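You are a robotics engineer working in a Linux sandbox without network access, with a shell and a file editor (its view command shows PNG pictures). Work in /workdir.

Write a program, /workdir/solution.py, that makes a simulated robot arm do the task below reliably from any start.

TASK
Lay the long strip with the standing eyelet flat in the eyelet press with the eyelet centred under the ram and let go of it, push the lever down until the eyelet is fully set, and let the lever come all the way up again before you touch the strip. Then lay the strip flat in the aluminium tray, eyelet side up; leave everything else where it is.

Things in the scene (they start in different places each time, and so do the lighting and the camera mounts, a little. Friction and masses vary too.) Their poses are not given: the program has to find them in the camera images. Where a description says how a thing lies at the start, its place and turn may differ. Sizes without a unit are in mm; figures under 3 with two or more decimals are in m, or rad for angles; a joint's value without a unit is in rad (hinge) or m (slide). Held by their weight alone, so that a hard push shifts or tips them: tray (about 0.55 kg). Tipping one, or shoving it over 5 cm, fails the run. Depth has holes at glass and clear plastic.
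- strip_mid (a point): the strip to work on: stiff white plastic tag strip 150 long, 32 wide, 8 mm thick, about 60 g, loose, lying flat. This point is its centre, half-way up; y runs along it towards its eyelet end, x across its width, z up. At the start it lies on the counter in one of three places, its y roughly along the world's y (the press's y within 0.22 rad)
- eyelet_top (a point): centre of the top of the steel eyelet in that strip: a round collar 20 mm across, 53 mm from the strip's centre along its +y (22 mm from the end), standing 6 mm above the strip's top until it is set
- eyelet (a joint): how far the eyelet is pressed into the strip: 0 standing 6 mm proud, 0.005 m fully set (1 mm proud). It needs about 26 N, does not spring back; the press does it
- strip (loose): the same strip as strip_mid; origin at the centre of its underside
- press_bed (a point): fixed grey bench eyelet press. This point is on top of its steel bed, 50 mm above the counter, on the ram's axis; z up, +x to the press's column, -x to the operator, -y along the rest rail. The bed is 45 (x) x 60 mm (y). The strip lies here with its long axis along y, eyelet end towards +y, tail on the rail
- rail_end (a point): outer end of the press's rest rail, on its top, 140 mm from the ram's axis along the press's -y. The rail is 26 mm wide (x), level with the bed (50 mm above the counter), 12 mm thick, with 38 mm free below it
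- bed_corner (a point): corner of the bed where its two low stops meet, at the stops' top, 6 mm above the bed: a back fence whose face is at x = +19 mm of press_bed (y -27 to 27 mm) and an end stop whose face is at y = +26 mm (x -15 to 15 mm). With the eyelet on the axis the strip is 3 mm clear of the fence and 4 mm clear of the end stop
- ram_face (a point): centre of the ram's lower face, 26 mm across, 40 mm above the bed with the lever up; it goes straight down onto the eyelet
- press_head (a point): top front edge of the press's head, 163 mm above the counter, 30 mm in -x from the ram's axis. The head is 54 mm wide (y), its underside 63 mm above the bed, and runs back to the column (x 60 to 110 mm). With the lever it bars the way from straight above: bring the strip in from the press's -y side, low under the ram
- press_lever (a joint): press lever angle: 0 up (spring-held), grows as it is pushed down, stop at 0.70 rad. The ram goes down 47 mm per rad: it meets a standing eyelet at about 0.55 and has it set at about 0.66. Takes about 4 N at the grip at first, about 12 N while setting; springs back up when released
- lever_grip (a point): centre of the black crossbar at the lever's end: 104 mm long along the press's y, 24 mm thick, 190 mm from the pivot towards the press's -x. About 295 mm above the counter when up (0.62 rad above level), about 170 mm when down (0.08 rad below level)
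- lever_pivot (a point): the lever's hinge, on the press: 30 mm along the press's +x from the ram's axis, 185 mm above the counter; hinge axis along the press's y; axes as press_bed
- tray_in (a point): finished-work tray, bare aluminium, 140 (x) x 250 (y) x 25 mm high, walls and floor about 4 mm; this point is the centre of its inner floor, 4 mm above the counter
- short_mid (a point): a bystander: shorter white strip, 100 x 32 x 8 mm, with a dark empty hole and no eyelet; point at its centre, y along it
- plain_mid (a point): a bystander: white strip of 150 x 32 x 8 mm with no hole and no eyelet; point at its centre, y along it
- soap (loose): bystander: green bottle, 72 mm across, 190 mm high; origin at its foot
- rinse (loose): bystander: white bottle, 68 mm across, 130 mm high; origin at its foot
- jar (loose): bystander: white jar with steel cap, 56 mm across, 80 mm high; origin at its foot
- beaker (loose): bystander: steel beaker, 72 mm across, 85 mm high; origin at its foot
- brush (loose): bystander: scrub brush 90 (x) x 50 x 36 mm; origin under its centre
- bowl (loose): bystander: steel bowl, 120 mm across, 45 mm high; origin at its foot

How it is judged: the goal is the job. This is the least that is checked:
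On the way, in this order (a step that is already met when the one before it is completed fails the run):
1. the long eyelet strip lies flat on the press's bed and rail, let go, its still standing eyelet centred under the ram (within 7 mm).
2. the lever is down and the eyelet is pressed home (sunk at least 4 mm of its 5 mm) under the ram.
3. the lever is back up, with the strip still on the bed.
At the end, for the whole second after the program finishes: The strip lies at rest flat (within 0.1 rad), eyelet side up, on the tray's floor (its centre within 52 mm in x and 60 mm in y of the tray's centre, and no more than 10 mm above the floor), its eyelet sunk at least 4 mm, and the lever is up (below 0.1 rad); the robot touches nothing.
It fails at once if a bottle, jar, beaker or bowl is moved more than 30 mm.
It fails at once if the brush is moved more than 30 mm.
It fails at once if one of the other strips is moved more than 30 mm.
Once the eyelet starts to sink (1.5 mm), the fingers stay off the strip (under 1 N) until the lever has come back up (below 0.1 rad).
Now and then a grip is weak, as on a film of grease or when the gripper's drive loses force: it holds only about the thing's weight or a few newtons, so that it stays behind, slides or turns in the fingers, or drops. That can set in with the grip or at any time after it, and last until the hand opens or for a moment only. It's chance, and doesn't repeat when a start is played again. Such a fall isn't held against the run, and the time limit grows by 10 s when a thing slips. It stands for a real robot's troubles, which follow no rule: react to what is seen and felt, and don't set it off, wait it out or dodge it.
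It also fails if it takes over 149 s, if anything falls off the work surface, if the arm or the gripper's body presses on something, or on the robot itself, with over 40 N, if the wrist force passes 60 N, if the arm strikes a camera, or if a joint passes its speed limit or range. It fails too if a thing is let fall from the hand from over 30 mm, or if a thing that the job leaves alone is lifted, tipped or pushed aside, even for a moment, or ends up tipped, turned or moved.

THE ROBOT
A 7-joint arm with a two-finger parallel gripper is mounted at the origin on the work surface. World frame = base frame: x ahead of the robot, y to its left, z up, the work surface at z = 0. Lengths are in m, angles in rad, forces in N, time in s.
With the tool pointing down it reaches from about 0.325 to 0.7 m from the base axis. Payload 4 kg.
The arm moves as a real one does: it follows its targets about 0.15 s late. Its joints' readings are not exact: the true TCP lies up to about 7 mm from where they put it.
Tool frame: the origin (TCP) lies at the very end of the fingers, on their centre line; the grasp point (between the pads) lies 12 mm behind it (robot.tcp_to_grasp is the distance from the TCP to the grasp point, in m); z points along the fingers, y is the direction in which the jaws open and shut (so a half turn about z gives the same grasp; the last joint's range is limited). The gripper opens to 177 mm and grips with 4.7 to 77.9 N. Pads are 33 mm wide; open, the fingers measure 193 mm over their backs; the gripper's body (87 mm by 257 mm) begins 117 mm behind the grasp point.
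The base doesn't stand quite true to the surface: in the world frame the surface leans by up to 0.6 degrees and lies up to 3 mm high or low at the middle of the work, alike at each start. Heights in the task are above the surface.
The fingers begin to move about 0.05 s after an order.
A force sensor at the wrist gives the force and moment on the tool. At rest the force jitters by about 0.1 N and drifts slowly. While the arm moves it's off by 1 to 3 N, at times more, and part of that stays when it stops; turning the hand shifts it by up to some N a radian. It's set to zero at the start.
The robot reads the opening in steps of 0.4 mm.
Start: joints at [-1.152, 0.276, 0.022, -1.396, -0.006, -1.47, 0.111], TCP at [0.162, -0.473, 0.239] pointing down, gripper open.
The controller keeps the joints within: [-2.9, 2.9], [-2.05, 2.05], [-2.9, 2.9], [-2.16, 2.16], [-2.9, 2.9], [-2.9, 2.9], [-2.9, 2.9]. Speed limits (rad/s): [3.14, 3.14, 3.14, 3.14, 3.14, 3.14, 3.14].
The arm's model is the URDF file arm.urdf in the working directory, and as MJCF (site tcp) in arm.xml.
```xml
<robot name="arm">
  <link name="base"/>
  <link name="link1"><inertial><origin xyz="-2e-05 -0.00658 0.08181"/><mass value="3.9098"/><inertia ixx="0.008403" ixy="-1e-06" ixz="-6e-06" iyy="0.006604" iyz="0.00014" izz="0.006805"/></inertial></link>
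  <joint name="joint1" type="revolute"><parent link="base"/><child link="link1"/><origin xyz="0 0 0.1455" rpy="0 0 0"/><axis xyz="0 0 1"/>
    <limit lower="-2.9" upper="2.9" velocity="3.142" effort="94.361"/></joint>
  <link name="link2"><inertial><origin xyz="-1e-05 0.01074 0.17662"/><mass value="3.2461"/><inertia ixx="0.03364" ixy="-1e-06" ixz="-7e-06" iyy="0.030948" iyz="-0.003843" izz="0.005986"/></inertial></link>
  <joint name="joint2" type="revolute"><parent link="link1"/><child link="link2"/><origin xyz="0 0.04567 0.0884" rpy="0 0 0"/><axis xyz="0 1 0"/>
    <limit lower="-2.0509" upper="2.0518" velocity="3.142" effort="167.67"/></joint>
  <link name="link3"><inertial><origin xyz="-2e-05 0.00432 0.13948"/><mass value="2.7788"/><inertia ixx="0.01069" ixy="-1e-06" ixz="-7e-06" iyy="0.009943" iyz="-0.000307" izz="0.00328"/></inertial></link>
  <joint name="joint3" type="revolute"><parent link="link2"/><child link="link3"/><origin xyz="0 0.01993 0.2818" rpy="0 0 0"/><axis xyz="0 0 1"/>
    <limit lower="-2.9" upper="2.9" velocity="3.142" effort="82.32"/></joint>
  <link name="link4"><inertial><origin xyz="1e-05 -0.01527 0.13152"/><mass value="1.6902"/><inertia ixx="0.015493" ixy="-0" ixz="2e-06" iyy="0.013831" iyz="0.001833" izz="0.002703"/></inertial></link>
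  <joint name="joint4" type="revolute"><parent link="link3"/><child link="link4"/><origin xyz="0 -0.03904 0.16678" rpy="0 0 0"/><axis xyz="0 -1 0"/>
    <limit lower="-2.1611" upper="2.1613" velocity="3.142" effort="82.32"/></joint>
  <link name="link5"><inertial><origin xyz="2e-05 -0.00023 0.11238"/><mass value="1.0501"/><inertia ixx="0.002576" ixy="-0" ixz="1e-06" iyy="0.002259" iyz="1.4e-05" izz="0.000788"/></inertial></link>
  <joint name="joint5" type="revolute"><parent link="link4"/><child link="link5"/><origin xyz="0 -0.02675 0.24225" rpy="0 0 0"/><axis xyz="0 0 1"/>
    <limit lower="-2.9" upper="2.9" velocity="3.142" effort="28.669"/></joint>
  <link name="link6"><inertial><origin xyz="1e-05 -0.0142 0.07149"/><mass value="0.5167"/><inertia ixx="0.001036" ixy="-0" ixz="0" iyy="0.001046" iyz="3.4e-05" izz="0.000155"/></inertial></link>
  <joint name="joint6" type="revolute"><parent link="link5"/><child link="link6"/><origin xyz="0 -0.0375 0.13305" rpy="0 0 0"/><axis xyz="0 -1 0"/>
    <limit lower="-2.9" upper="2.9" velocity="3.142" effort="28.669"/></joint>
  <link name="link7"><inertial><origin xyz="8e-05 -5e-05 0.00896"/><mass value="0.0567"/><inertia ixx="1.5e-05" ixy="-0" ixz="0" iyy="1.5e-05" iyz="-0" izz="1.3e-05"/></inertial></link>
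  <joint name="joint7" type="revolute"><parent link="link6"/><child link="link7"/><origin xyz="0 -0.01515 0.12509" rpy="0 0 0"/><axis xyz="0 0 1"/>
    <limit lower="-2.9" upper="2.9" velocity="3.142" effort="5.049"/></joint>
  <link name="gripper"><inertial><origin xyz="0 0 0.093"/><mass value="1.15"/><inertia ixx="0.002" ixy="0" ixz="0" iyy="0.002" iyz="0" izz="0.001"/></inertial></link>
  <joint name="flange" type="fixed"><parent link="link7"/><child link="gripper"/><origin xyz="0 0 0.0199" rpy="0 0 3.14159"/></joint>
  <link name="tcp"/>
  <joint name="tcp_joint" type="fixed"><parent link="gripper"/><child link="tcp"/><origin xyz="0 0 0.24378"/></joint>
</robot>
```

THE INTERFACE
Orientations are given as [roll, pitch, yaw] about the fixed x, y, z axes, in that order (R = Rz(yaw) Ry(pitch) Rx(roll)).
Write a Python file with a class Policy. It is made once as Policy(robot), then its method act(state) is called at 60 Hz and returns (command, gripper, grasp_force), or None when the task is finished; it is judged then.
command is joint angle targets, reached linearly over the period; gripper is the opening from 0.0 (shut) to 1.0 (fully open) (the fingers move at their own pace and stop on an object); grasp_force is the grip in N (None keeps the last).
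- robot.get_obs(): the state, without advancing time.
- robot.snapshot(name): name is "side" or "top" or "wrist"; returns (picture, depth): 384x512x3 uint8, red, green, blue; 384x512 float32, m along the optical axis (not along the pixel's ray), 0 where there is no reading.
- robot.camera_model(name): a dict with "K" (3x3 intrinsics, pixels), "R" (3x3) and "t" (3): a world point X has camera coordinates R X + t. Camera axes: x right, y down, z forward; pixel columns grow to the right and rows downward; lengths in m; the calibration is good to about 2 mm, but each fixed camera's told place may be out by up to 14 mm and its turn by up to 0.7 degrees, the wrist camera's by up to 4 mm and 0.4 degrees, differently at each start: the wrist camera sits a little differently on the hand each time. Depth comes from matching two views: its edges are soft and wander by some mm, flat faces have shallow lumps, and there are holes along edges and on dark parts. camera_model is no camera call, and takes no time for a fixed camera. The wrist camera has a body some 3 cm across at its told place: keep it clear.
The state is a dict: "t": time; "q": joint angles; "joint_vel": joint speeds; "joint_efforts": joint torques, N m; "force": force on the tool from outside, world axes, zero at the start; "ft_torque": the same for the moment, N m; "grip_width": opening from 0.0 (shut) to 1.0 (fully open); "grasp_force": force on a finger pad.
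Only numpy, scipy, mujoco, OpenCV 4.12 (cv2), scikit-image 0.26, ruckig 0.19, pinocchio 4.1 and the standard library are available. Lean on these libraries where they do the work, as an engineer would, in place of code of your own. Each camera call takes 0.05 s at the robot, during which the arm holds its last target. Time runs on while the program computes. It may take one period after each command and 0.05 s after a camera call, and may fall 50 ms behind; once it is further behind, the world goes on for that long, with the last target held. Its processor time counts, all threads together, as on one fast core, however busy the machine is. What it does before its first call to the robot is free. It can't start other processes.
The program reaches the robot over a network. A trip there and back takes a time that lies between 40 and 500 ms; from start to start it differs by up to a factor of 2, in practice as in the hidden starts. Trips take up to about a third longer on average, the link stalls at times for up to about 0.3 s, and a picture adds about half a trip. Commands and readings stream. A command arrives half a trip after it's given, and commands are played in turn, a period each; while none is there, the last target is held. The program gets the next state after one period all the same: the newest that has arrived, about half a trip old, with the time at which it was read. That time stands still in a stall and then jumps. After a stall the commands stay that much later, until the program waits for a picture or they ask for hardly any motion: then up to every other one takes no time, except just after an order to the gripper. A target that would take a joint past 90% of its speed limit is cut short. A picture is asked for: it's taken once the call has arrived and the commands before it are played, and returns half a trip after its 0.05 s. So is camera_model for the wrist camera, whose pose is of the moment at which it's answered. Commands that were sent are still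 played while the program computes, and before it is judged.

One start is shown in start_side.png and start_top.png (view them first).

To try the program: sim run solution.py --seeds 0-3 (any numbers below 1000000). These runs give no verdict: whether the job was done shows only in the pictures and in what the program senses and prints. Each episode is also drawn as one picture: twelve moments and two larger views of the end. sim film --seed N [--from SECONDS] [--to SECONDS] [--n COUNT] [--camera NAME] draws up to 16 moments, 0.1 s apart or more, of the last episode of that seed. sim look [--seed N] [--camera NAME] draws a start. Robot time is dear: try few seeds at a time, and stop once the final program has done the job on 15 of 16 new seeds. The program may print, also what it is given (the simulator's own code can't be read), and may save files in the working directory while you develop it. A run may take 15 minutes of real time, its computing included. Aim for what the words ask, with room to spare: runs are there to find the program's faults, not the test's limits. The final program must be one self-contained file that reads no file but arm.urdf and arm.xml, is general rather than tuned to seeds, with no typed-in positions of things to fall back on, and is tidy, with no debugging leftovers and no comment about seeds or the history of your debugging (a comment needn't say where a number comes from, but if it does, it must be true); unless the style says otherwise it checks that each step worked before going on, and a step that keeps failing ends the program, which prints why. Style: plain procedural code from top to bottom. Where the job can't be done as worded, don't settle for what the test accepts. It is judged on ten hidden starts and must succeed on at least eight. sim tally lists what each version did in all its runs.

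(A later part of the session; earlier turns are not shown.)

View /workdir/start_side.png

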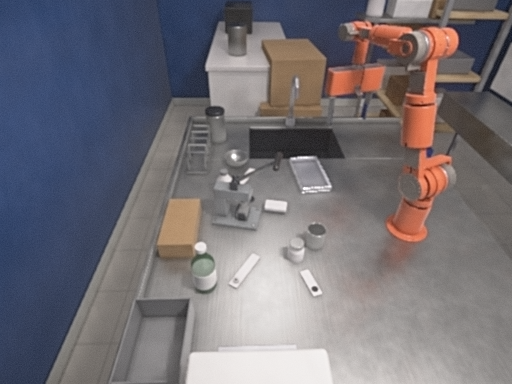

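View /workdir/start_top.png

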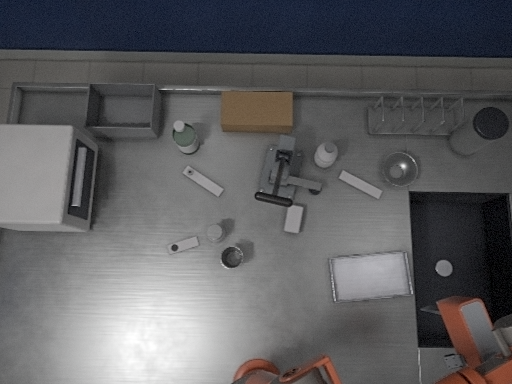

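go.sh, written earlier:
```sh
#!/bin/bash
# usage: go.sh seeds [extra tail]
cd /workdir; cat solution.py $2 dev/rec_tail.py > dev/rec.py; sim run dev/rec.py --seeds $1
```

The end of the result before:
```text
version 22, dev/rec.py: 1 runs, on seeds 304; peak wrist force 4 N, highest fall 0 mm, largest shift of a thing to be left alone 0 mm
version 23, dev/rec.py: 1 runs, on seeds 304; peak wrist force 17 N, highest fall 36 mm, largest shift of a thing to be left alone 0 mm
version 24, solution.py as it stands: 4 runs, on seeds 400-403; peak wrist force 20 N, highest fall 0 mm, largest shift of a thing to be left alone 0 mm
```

```bash
cd /workdir && sim run solution.py --seeds 404-407; sim tally | tail -1
```

```text
seed 404: ran (95.84 s, 1.72 s of it while the program computed)
  peaks (forces smoothed over 0.04 s; joint_speed as a share of its limit): {'wrist_N': 20.34, 'joint_speed': 0.56}
  printed:
    the eyelet lies 0.3 mm from the ram's axis
    the eyelet stands 1.0 mm proud
    done: the strip lies in the tray with its eyelet set
seed 405: ran (95.09 s, 1.91 s of it while the program computed)
  peaks (forces smoothed over 0.04 s; joint_speed as a share of its limit): {'wrist_N': 25.48, 'joint_speed': 0.56}
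  printed:
    the eyelet lies 0.1 mm from the ram's axis
    the eyelet stands 1.1 mm proud
    done: the strip lies in the tray with its eyelet set
seed 406: ran (104.73 s, 1.96 s of it while the program computed)
  peaks (forces smoothed over 0.04 s; joint_speed as a share of its limit): {'wrist_N': 21.97, 'joint_speed': 0.56}
  printed:
    lost hold of the strip
    the eyelet lies 0.4 mm from the ram's axis
    the eyelet stands 1.1 mm proud
    poor grip: 32 mm, 5 N
    done: the strip lies in the tray with its eyelet set
seed 407: ran (87.71 s, 1.81 s of it while the program computed)
  peaks (forces smoothed over 0.04 s; joint_speed as a share of its limit): {'wrist_N': 23.0, 'joint_speed': 0.56}
  printed:
    the eyelet lies 0.3 mm from the ram's axis
    the eyelet stands 1.0 mm proud
    done: the strip lies in the tray with its eyelet set
seed 404 drawn, picture: /workdir/pics/film_77_404.png
seed 405 drawn, picture: /workdir/pics/film_77_405.png
seed 406 drawn, picture: /workdir/pics/film_77_406.png
seed 407 drawn, picture: /workdir/pics/film_77_407.png
4 run
version 24, solution.py as it stands: 8 runs, on seeds 400-407; peak wrist force 26 N, highest fall 2 mm, largest shift of a thing to be left alone 0 mm
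```

View /workdir/pics/film_77_404.png

View /workdir/pics/film_77_405.png

View /workdir/pics/film_77_406.png

View /workdir/pics/film_77_407.png

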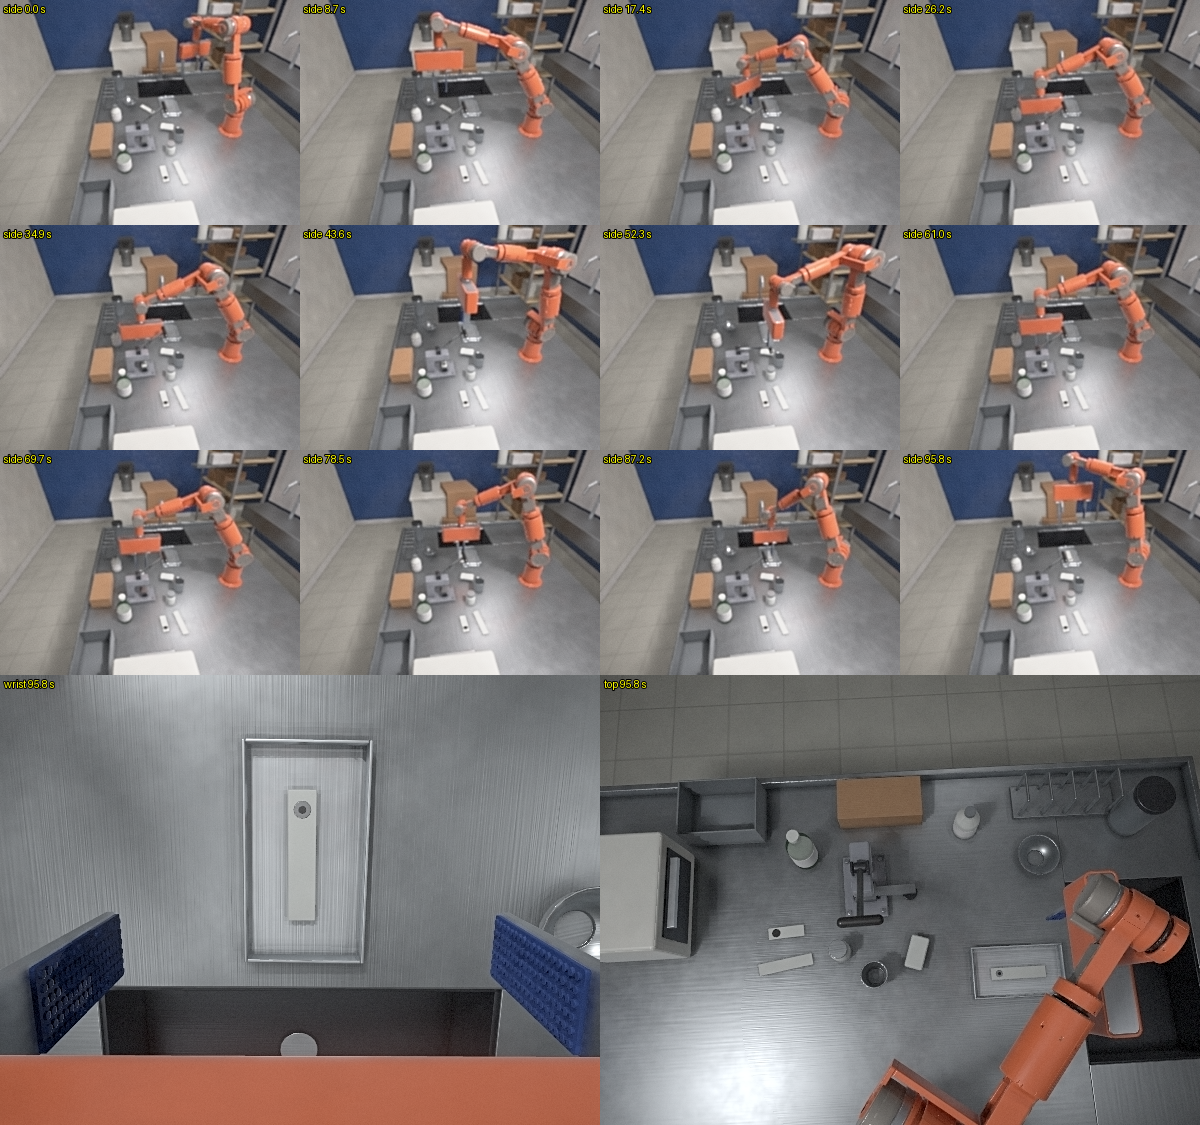

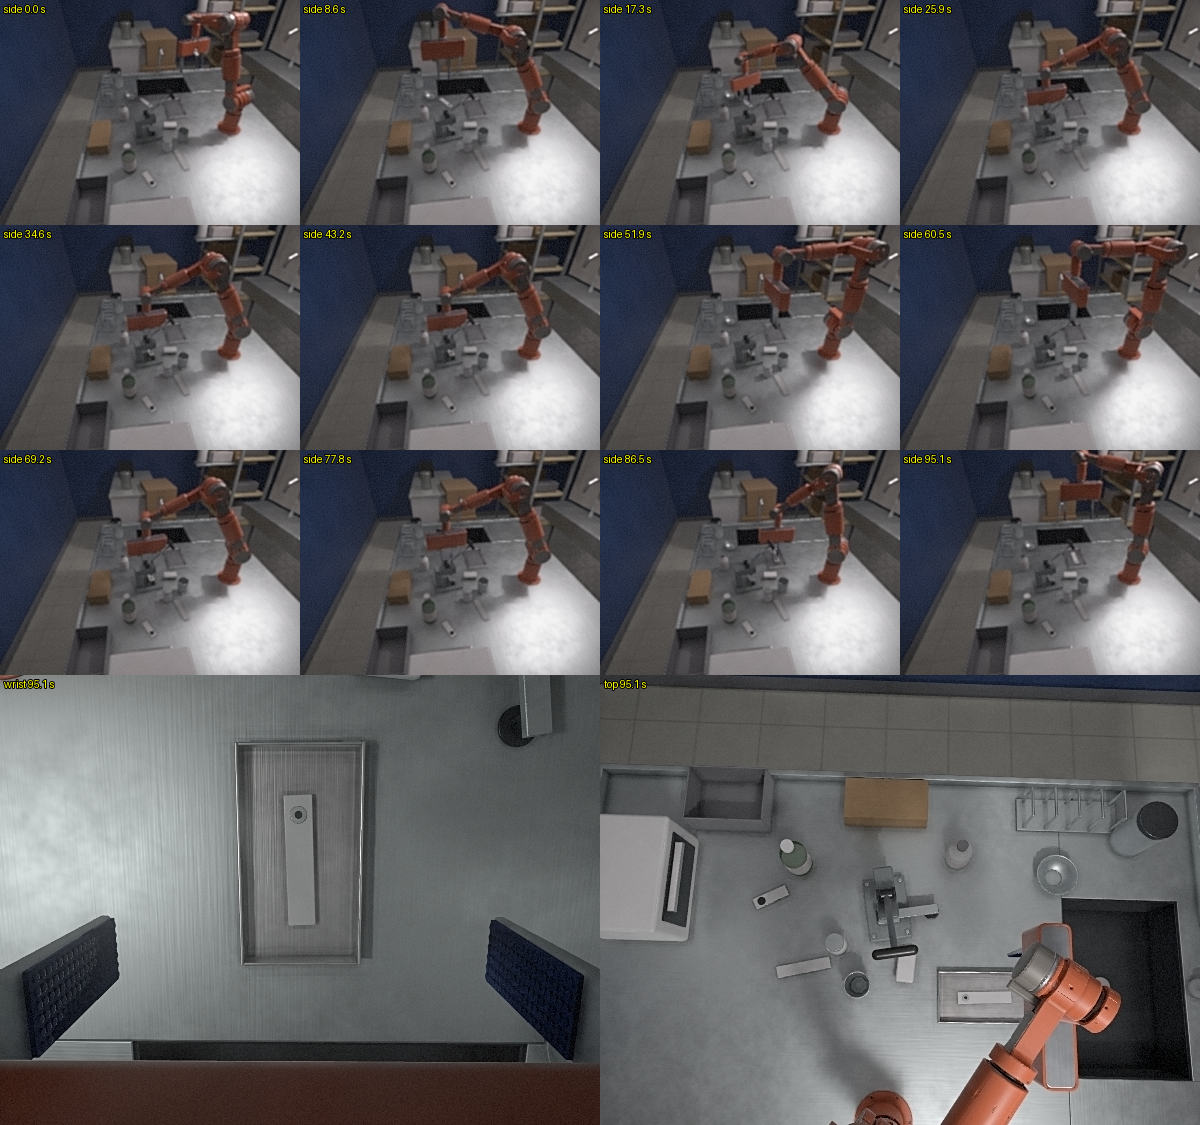

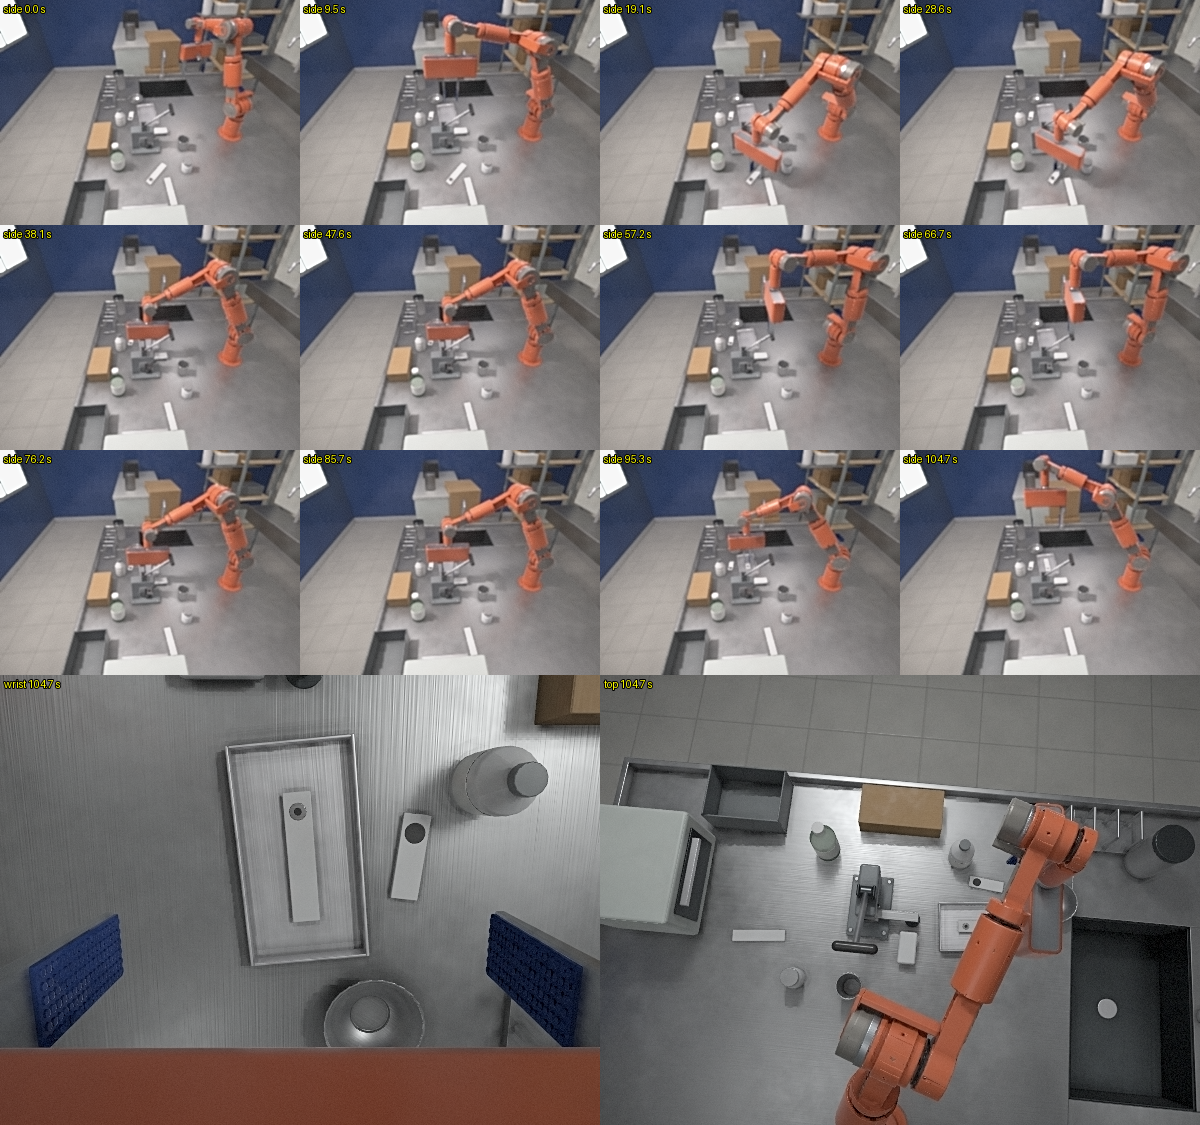

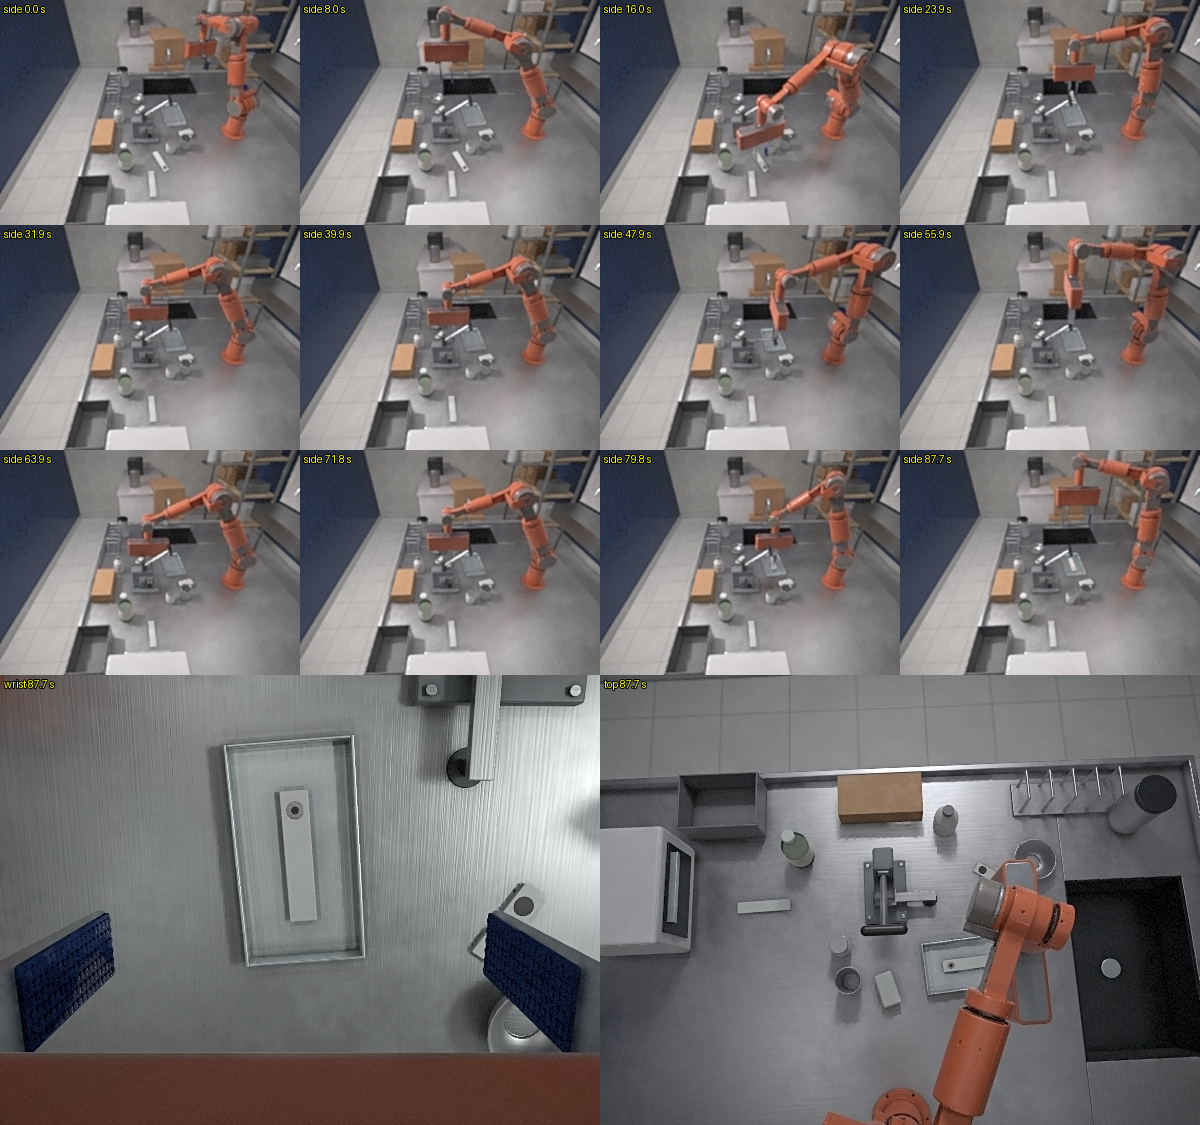

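```bash
cd /workdir && sim run solution.py --seeds 408-411; sim tally | tail -1
```

```text
seed 408: ran (92.21 s, 1.86 s of it while the program computed)
  peaks (forces smoothed over 0.04 s; joint_speed as a share of its limit): {'wrist_N': 18.88, 'joint_speed': 0.56}
  printed:
    poor grip: 32 mm, 17 N
    the eyelet lies 0.1 mm from the ram's axis
    the eyelet stands 1.0 mm proud
    done: the strip lies in the tray with its eyelet set
seed 409: ran (83.01 s, 1.77 s of it while the program computed)
  peaks (forces smoothed over 0.04 s; joint_speed as a share of its limit): {'wrist_N': 20.86, 'joint_speed': 0.56}
  printed:
    the eyelet lies 0.4 mm from the ram's axis
    the eyelet stands 0.8 mm proud
    done: the strip lies in the tray with its eyelet set
seed 410: ran (120.05 s, 2.63 s of it while the program computed)
  peaks (forces smoothed over 0.04 s; joint_speed as a share of its limit): {'wrist_N': 16.87, 'joint_speed': 0.56}
  printed:
    the eyelet lies 0.4 mm from the ram's axis
    poor grip: 32 mm, 2 N
    the eyelet stands 0.9 mm proud
    done: the strip lies in the tray with its eyelet set
seed 411: ran (13.43 s, 1.27 s of it while the program computed)
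  peaks (forces smoothed over 0.04 s; joint_speed as a share of its limit): {'wrist_N': 1.95, 'joint_speed': 0.52}
  printed:
    stopped: there is no room to grip the strip
seed 408 drawn, picture: /workdir/pics/film_81_408.png
seed 409 drawn, picture: /workdir/pics/film_81_409.png
seed 410 drawn, picture: /workdir/pics/film_81_410.png
seed 411 drawn, picture: /workdir/pics/film_81_411.png
4 run
version 24, solution.py as it stands: 12 runs, on seeds 400-411; peak wrist force 26 N, highest fall 2 mm, largest shift of a thing to be left alone 0 mm
```

View /workdir/pics/film_81_411.png

View /workdir/pics/film_81_410.png

View /workdir/pics/film_81_409.png

View /workdir/pics/film_81_408.png

```bash
cd /workdir && cat dev/go.sh; cat dev/rp.py; cat dev/t14.py; ls dev data; tail -60 dev/rec.py
```

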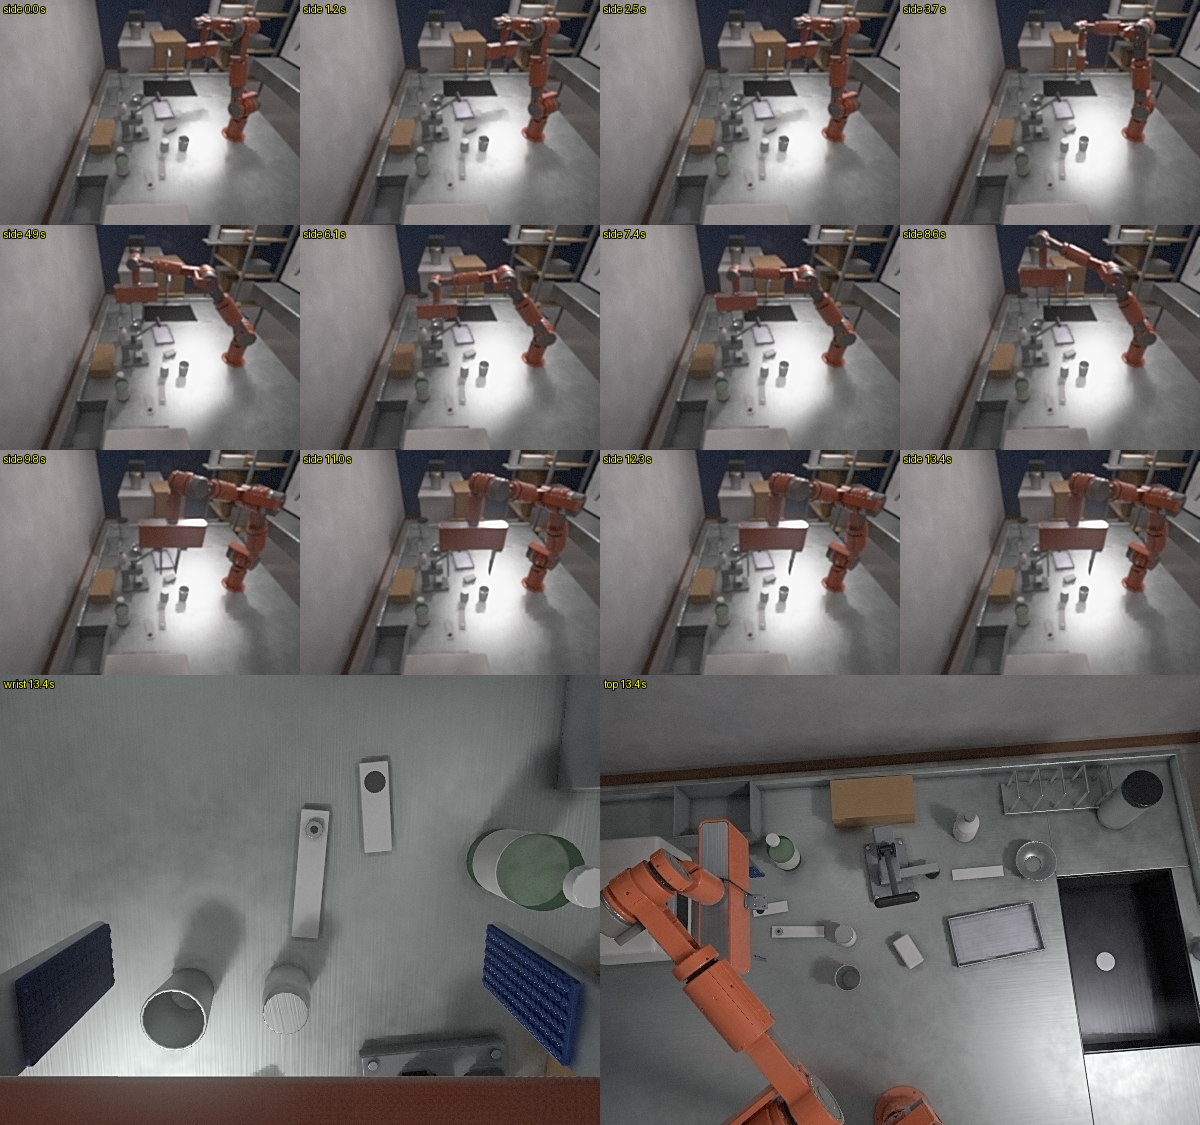

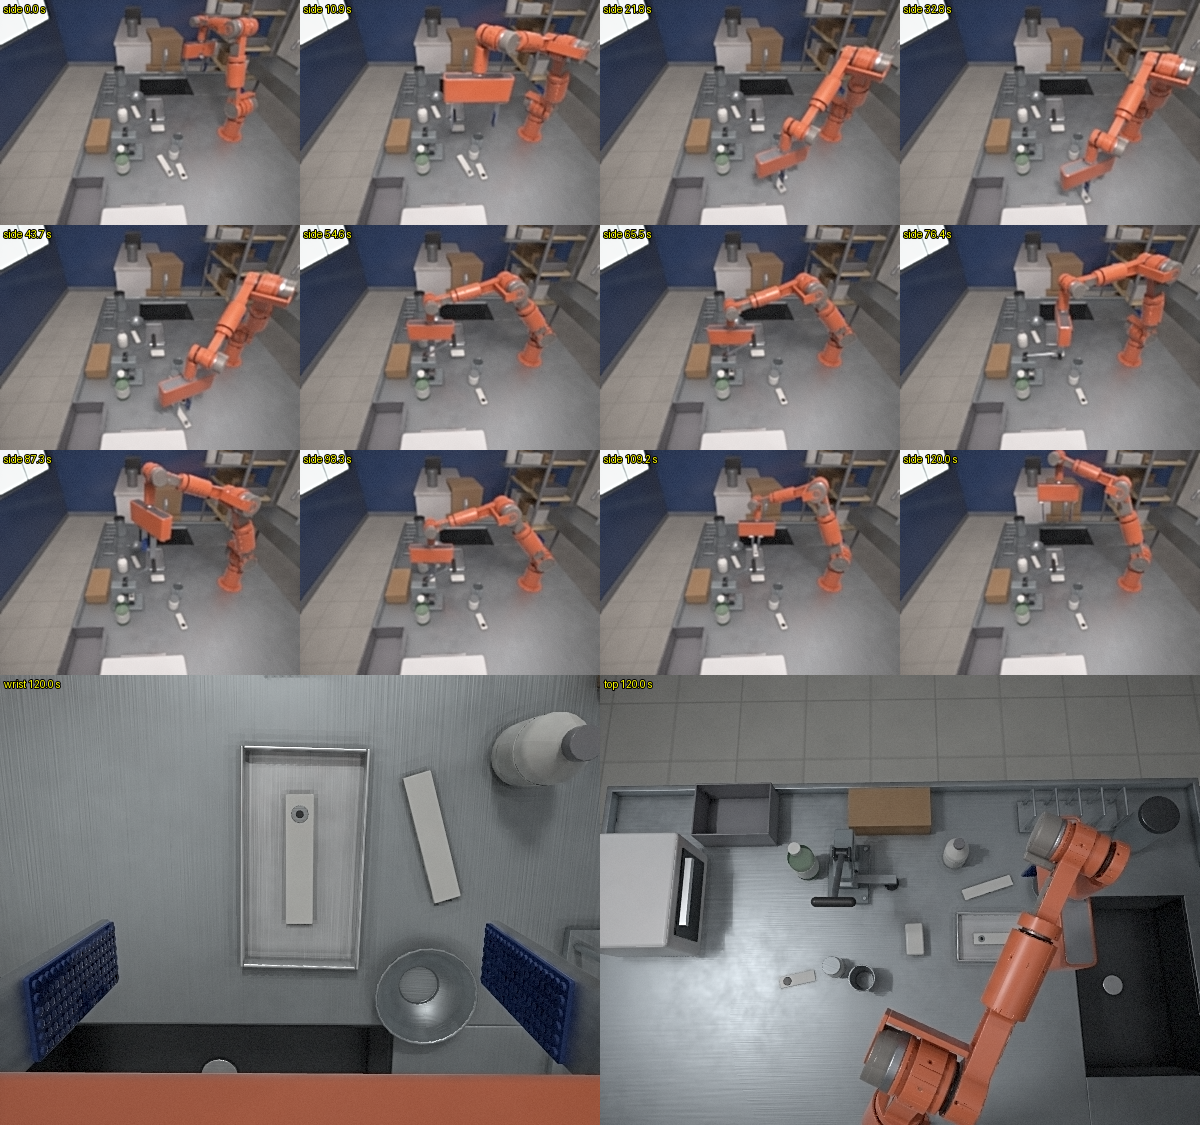

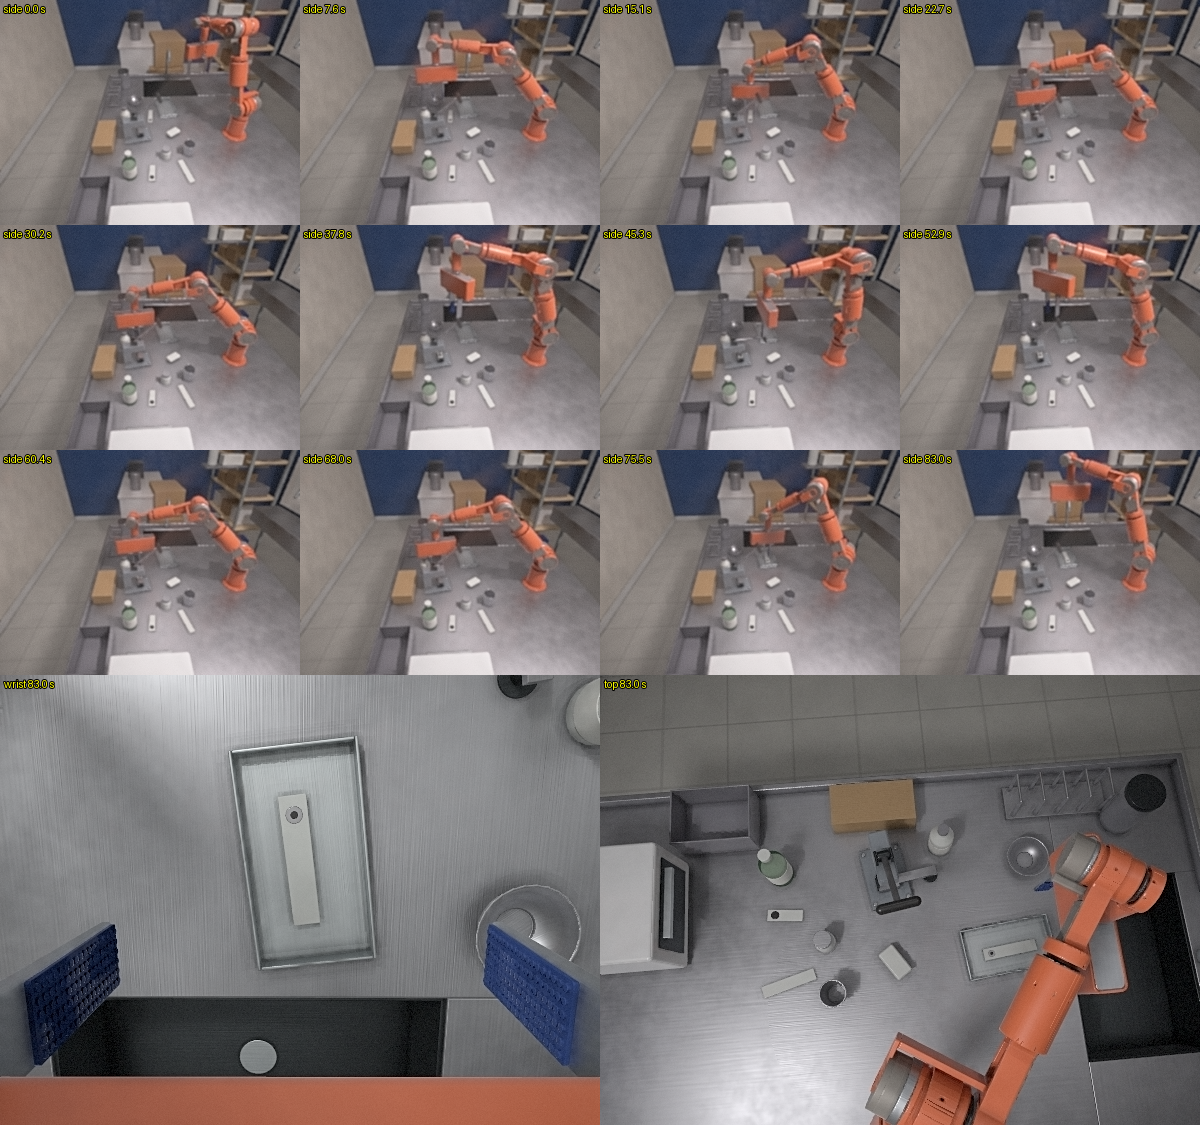

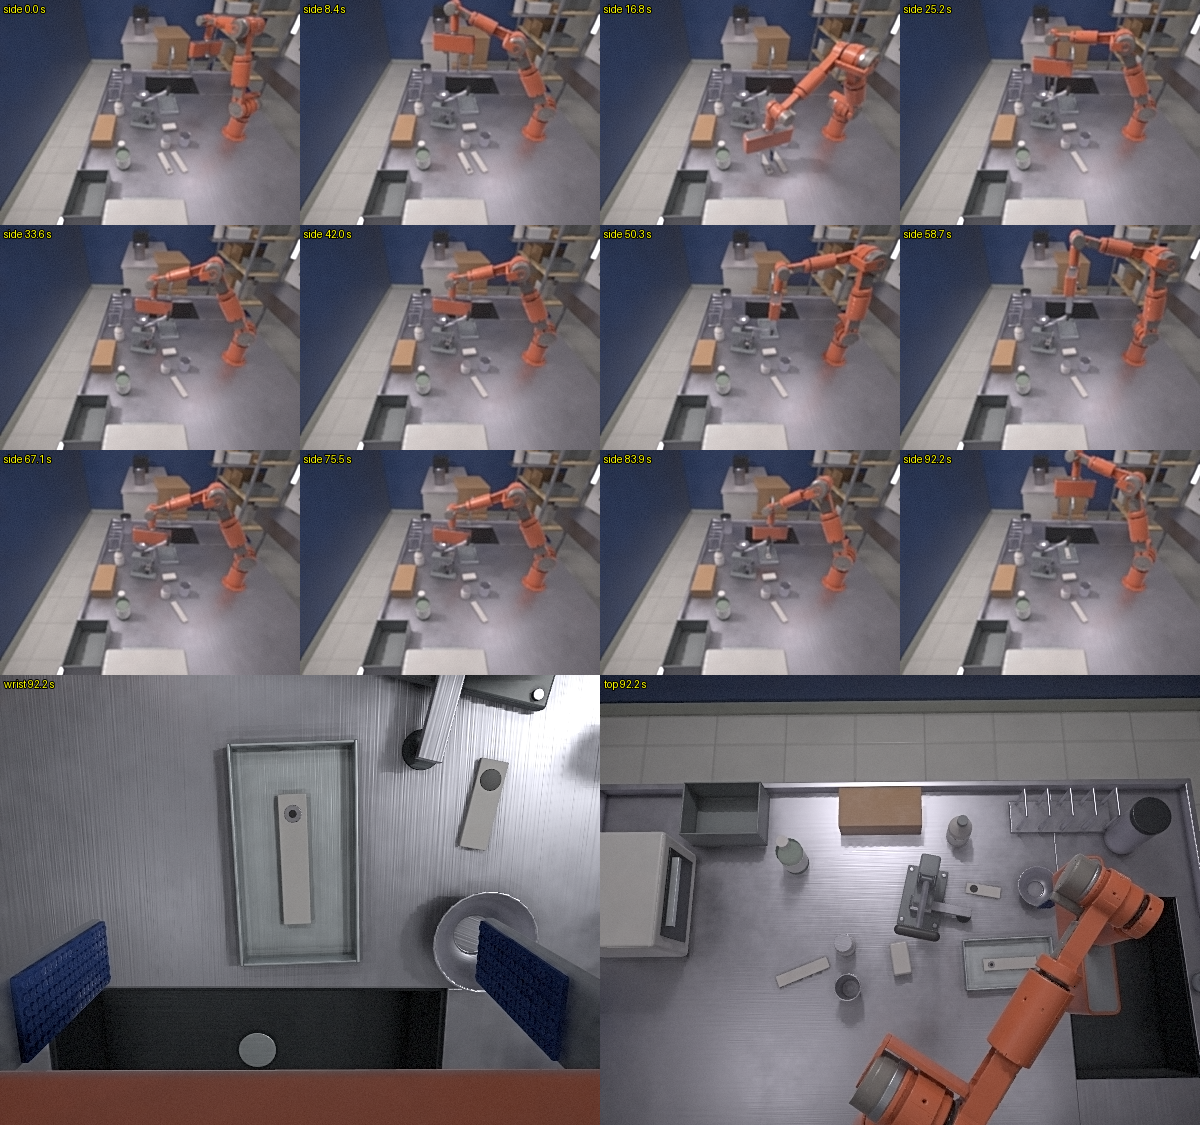

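```text
#!/bin/bash
# usage: go.sh seeds [extra tail]
cd /workdir; cat solution.py $2 dev/rec_tail.py > dev/rec.py; sim run dev/rec.py --seeds $1
import sys,pickle,time; sys.path.insert(0,'.')
from solution import *
np.set_printoptions(precision=4,suppress=True,linewidth=200)
xy=lambda T: None if T is None else np.r_[T[:3,3]*1e3,heading(T),T[2,:2]].round(3)
def load(n):
    return pickle.load(open(f'data/r{n}.pkl','rb'))
def V(r,i):
    p,d,K,T,t,F=r['views'][i]; v=make_view(p,d,K,T); v.hand=F; v.pic=p; v.t=t; return v
def col(H,s=2):
    a=cv2.applyColorMap(np.clip(np.sqrt(np.clip(H+0.002,0,1)/0.32)*255,0,255).astype('u1'),cv2.COLORMAP_TURBO)
    return cv2.resize(a[::-1,::-1],None,fx=s,fy=s,interpolation=0)
def mkarm():
    M=mujoco.MjModel.from_xml_path('arm.xml'); return SimpleNamespace(model=M,data=mujoco.MjData(M),q=np.array([0,0,0.026,0,0,0,0]))
def sheet(r,idx,out='m.png',n=3):
    ims=[]
    for i in idx:
        a=r['views'][i][0][...,::-1].copy(); cv2.putText(a,f"v{i} {r['views'][i][4]:.1f}s",(5,375),0,0.6,(0,255,255),2); ims.append(a)
    while len(ims)%n: ims.append(0*ims[0])
    cv2.imwrite(out,np.vstack([np.hstack(ims[i:i+n]) for i in range(0,len(ims),n)]))
import sys,glob; sys.path.insert(0,'dev')
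from rp import *
class R:
    def __init__(s,d): s.d=d
    def camera_model(s,n): return s.d[n][2]
    def snapshot(s,n): return s.d[n][:2]
fs=sorted(glob.glob('data/c*.pkl'))+[f'data/s{k}.pkl' for k in range(12)]
from collections import Counter; C=Counter(); rng=np.random.default_rng(1)
for k,f in enumerate(fs):
  d=pickle.load(open(f,'rb')); arm=mkarm(); arm.robot=R(d); sc=survey(arm)
  for e in range(3):
   for rep in range(2):
    H=sc.heights*(ndimage.median_filter(sc.heights,3)>0.018); H[covered(sc.press,BAR_BOX)]=0.307
    S=at_height(sc.places[e],0)@pose(*(rep*rng.uniform(-1,1,4)*[.012,.012,0,.15]))
    for j,T in enumerate(sc.places[:3]):
        if j!=e: H[covered(T,(-.018,.018,-.07,.07))&(H<0.01)]=0.008
    H[covered(sc.tray,(-.073,.073,-.128,.128))&~covered(sc.tray,(-.063,.063,-.118,.118))]=0.025
    if H[covered(S,(-.026,.026,-.085,.085))].max()>0.005 or norm(S[:2,3])>0.75: continue
    sc.room=room_map(H); sc.counter=np.zeros(3); rest=sc.press@pose(y=REST_Y)
    try:
        t=time.process_time(); g,sh=plan_grip(arm,sc,S,rest); kind='direct' if g.opening==0.06 else 'tight'
        if sh is not None: kind=f'shift{slope(g.T):.1f}/{sh.lift}'; S=sh.goal; C['maxcpu']=max(C['maxcpu'],time.process_time()-t); g,sh=plan_grip(arm,sc,S,rest)
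        r=plan_route(arm,sc,g,S@g.T,rest@g.T); C[kind]+=1
        if r[0][2,3]>0.22 and rep==0 and e==0:
            o=apply(inv(g.T),block(*STRIP_BOX,-0.015)); rr=[lifted(T,0.196) for T in r]; ps=[T for A,B in zip(rr,rr[1:]) for T in between(A,B,np.linspace(0,1,21))]
            print(k,r[0][2,3].round(3),room(sc,o,ps),room(sc,hand_points(.032),ps),all(reachable(arm,T) for T in ps[::5]),np.argmin([room(sc,o,[p]) for p in ps]),np.argmin([room(sc,hand_points(.032),[p]) for p in ps]))
    except Failure as x: print(k,e,rep,'FAIL',x,xy(S),xy(sc.press)); C['fail']+=1; up=side_grips(arm,S,(-.057,-.04,-.02,0,.02,.04,.057),.06)+end_grips(); print(np.array([[room(sc,hand_points(g.opening),[S@leaning(g,l).T]) for g in up] for l in (-.5,-.3,0,.3,.5)]).round(3)); H2=H.copy(); H2[covered(S,STRIP_BOX)]=0.05; H2[sc.room[28]==0]=np.maximum(H2,0.15)[sc.room[28]==0]; globals().setdefault('ims',[]).append(col(H2,3)[:500,:600])
print(C)
data:
c-0.000219.pkl
c-0.001886.pkl
c-0.017985.pkl
c-0.020888.pkl
c-0.022049.pkl
c-0.024458.pkl
c-0.026346.pkl
c-0.028064.pkl
c-0.031963.pkl
c-0.039963.pkl
c-0.042787.pkl
c-0.047132.pkl
c-0.048671.pkl
c-0.080585.pkl
c0.001885.pkl
c0.004739.pkl
c0.008409.pkl
c0.010007.pkl
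c0.010066.pkl
c0.013658.pkl
c0.015600.pkl
c0.016673.pkl
c0.033090.pkl
c0.064459.pkl
r0.pkl
r1.pkl
r10.pkl
r11.pkl
r12.pkl
r13.pkl
r14.pkl
r15.pkl
r16.pkl
r17.pkl
r18.pkl
r19.pkl
r2.pkl
r20.pkl
r21.pkl
r22.pkl
r23.pkl
r3.pkl
r4.pkl
r5.pkl
r6.pkl
r7.pkl
r8.pkl
r9.pkl
s0.pkl
s1.pkl
s10.pkl
s11.pkl
s2.pkl
s3.pkl
s4.pkl
s5.pkl
s6.pkl
s7.pkl
s8.pkl
s9.pkl
w0.pkl

dev:
base.py
coarse.py
diff.py
drop.py
go.sh
grab.py
grab2.py
he.py
look.py
look_tail.py
mkdrop.sh
ortho.py
rec.py
rec_tail.py
rp.py
show.py
slid.py
stop.py
t1.py
t10.py
t11.py
t12.py
t13.py
t14.py
t15.py
t2.py
t3.py
t4.py
t5.py
t6.py
t7.py
t8.py
t9.py
touch.py
x.py
                                   q=np.array(state["q"]), opening=FULL_OPENING,
                                   held_width=None, sagged=False, lost_at=None)
        self.steps = job(self.arm)
        self.started = False

    def act(self, state):
        try:
            command = self.steps.send(state if self.started else None)
        except StopIteration:
            return None
        except Failure as failure:
            print(f"stopped: {failure}")
            return None
        self.started = True
        return command

import pickle, os, sys, time
_REC={'views':[], 'log':[], 'ev':[]}
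np.set_printoptions(precision=4,suppress=True,linewidth=200)
def _xy(T): return None if T is None else np.r_[T[:3,3]*1e3,heading(T),T[2,:2]].round(3)
_tick=tick
def tick(arm):
    yield from _tick(arm)
    s=arm.state; _REC['log'].append(np.r_[s['t'],arm.q,s['q'],s['force'],s['grip_width'],s['grasp_force'],arm.opening,s['ft_torque']])
_mv=make_view
def make_view(p,d,K,T):
    _REC['views'].append((p,d.astype('f4'),K,T,_ARM[0].state['t'],forward(_ARM[0],_ARM[0].state['q']))); return _mv(p,d,K,T)
_ARM=[]
def _wrapgen(name):
    f=globals()[name]
    def g(arm,*a,**k):
        t=arm.state['t']; r=yield from f(arm,*a,**k)
        x=r[0] if isinstance(r,tuple) else r
        extra=''
        if name in('hover','slide_on_rail') and x is not None and 'scene' in _REC: extra=_xy(inv(_REC['scene'].press)@x)
        if name=='measure_press': _REC['scene']=a[0]; x=a[0].press
        if name=='close_jaws': extra=(round(jaw_gap(arm)*1e3,1),round(arm.state['grasp_force'],1))
        if _VERB or name in('carry','work_lever','find_strip','slide_on_rail') or (name=='hover' and x is None): print(f"[{t:.1f}-{arm.state['t']:.1f}] v{len(_REC['views'])-1} {name}",_xy(x) if isinstance(x,np.ndarray) and x.shape==(4,4) else x,extra)
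        return r
    globals()[name]=g
_VERB=False
for _n in ('measure_press','find_strip','hover','close_jaws','slide','carry','slide_on_rail','work_lever'): _wrapgen(_n)
_pr=plan_route
def plan_route(*a):
    t=time.process_time(); r=_pr(*a); print('route',len(r),round(r[0][2,3],3),round(time.process_time()-t,2)); return r
_ps=plan_shift
def plan_shift(arm,scene,strip):
    t=time.process_time(); r=_ps(arm,scene,strip); print('shift',r and (r[0].T[:2,3],r[0].width,round(slope(r[0].T),2),(r[1].goal-strip)[:2,3],r[1].lift),round(time.process_time()-t,2)); return r
_P=Policy
class Policy(_P):
    def __init__(s,r): super().__init__(r); _ARM.append(s.arm)
    def act(s,st):
        c=None
        try: c=super().act(st)
        finally:
            if c is None:
                _REC['end']=s.arm.robot.snapshot('top')[0]
                n=len([f for f in os.listdir('data') if f[0]=='r']); _REC['log']=np.array(_REC['log']); _REC['camera']=s.arm.camera
                pickle.dump(_REC,open(f'data/r{n}.pkl','wb')); print('saved',n)
        return c
```

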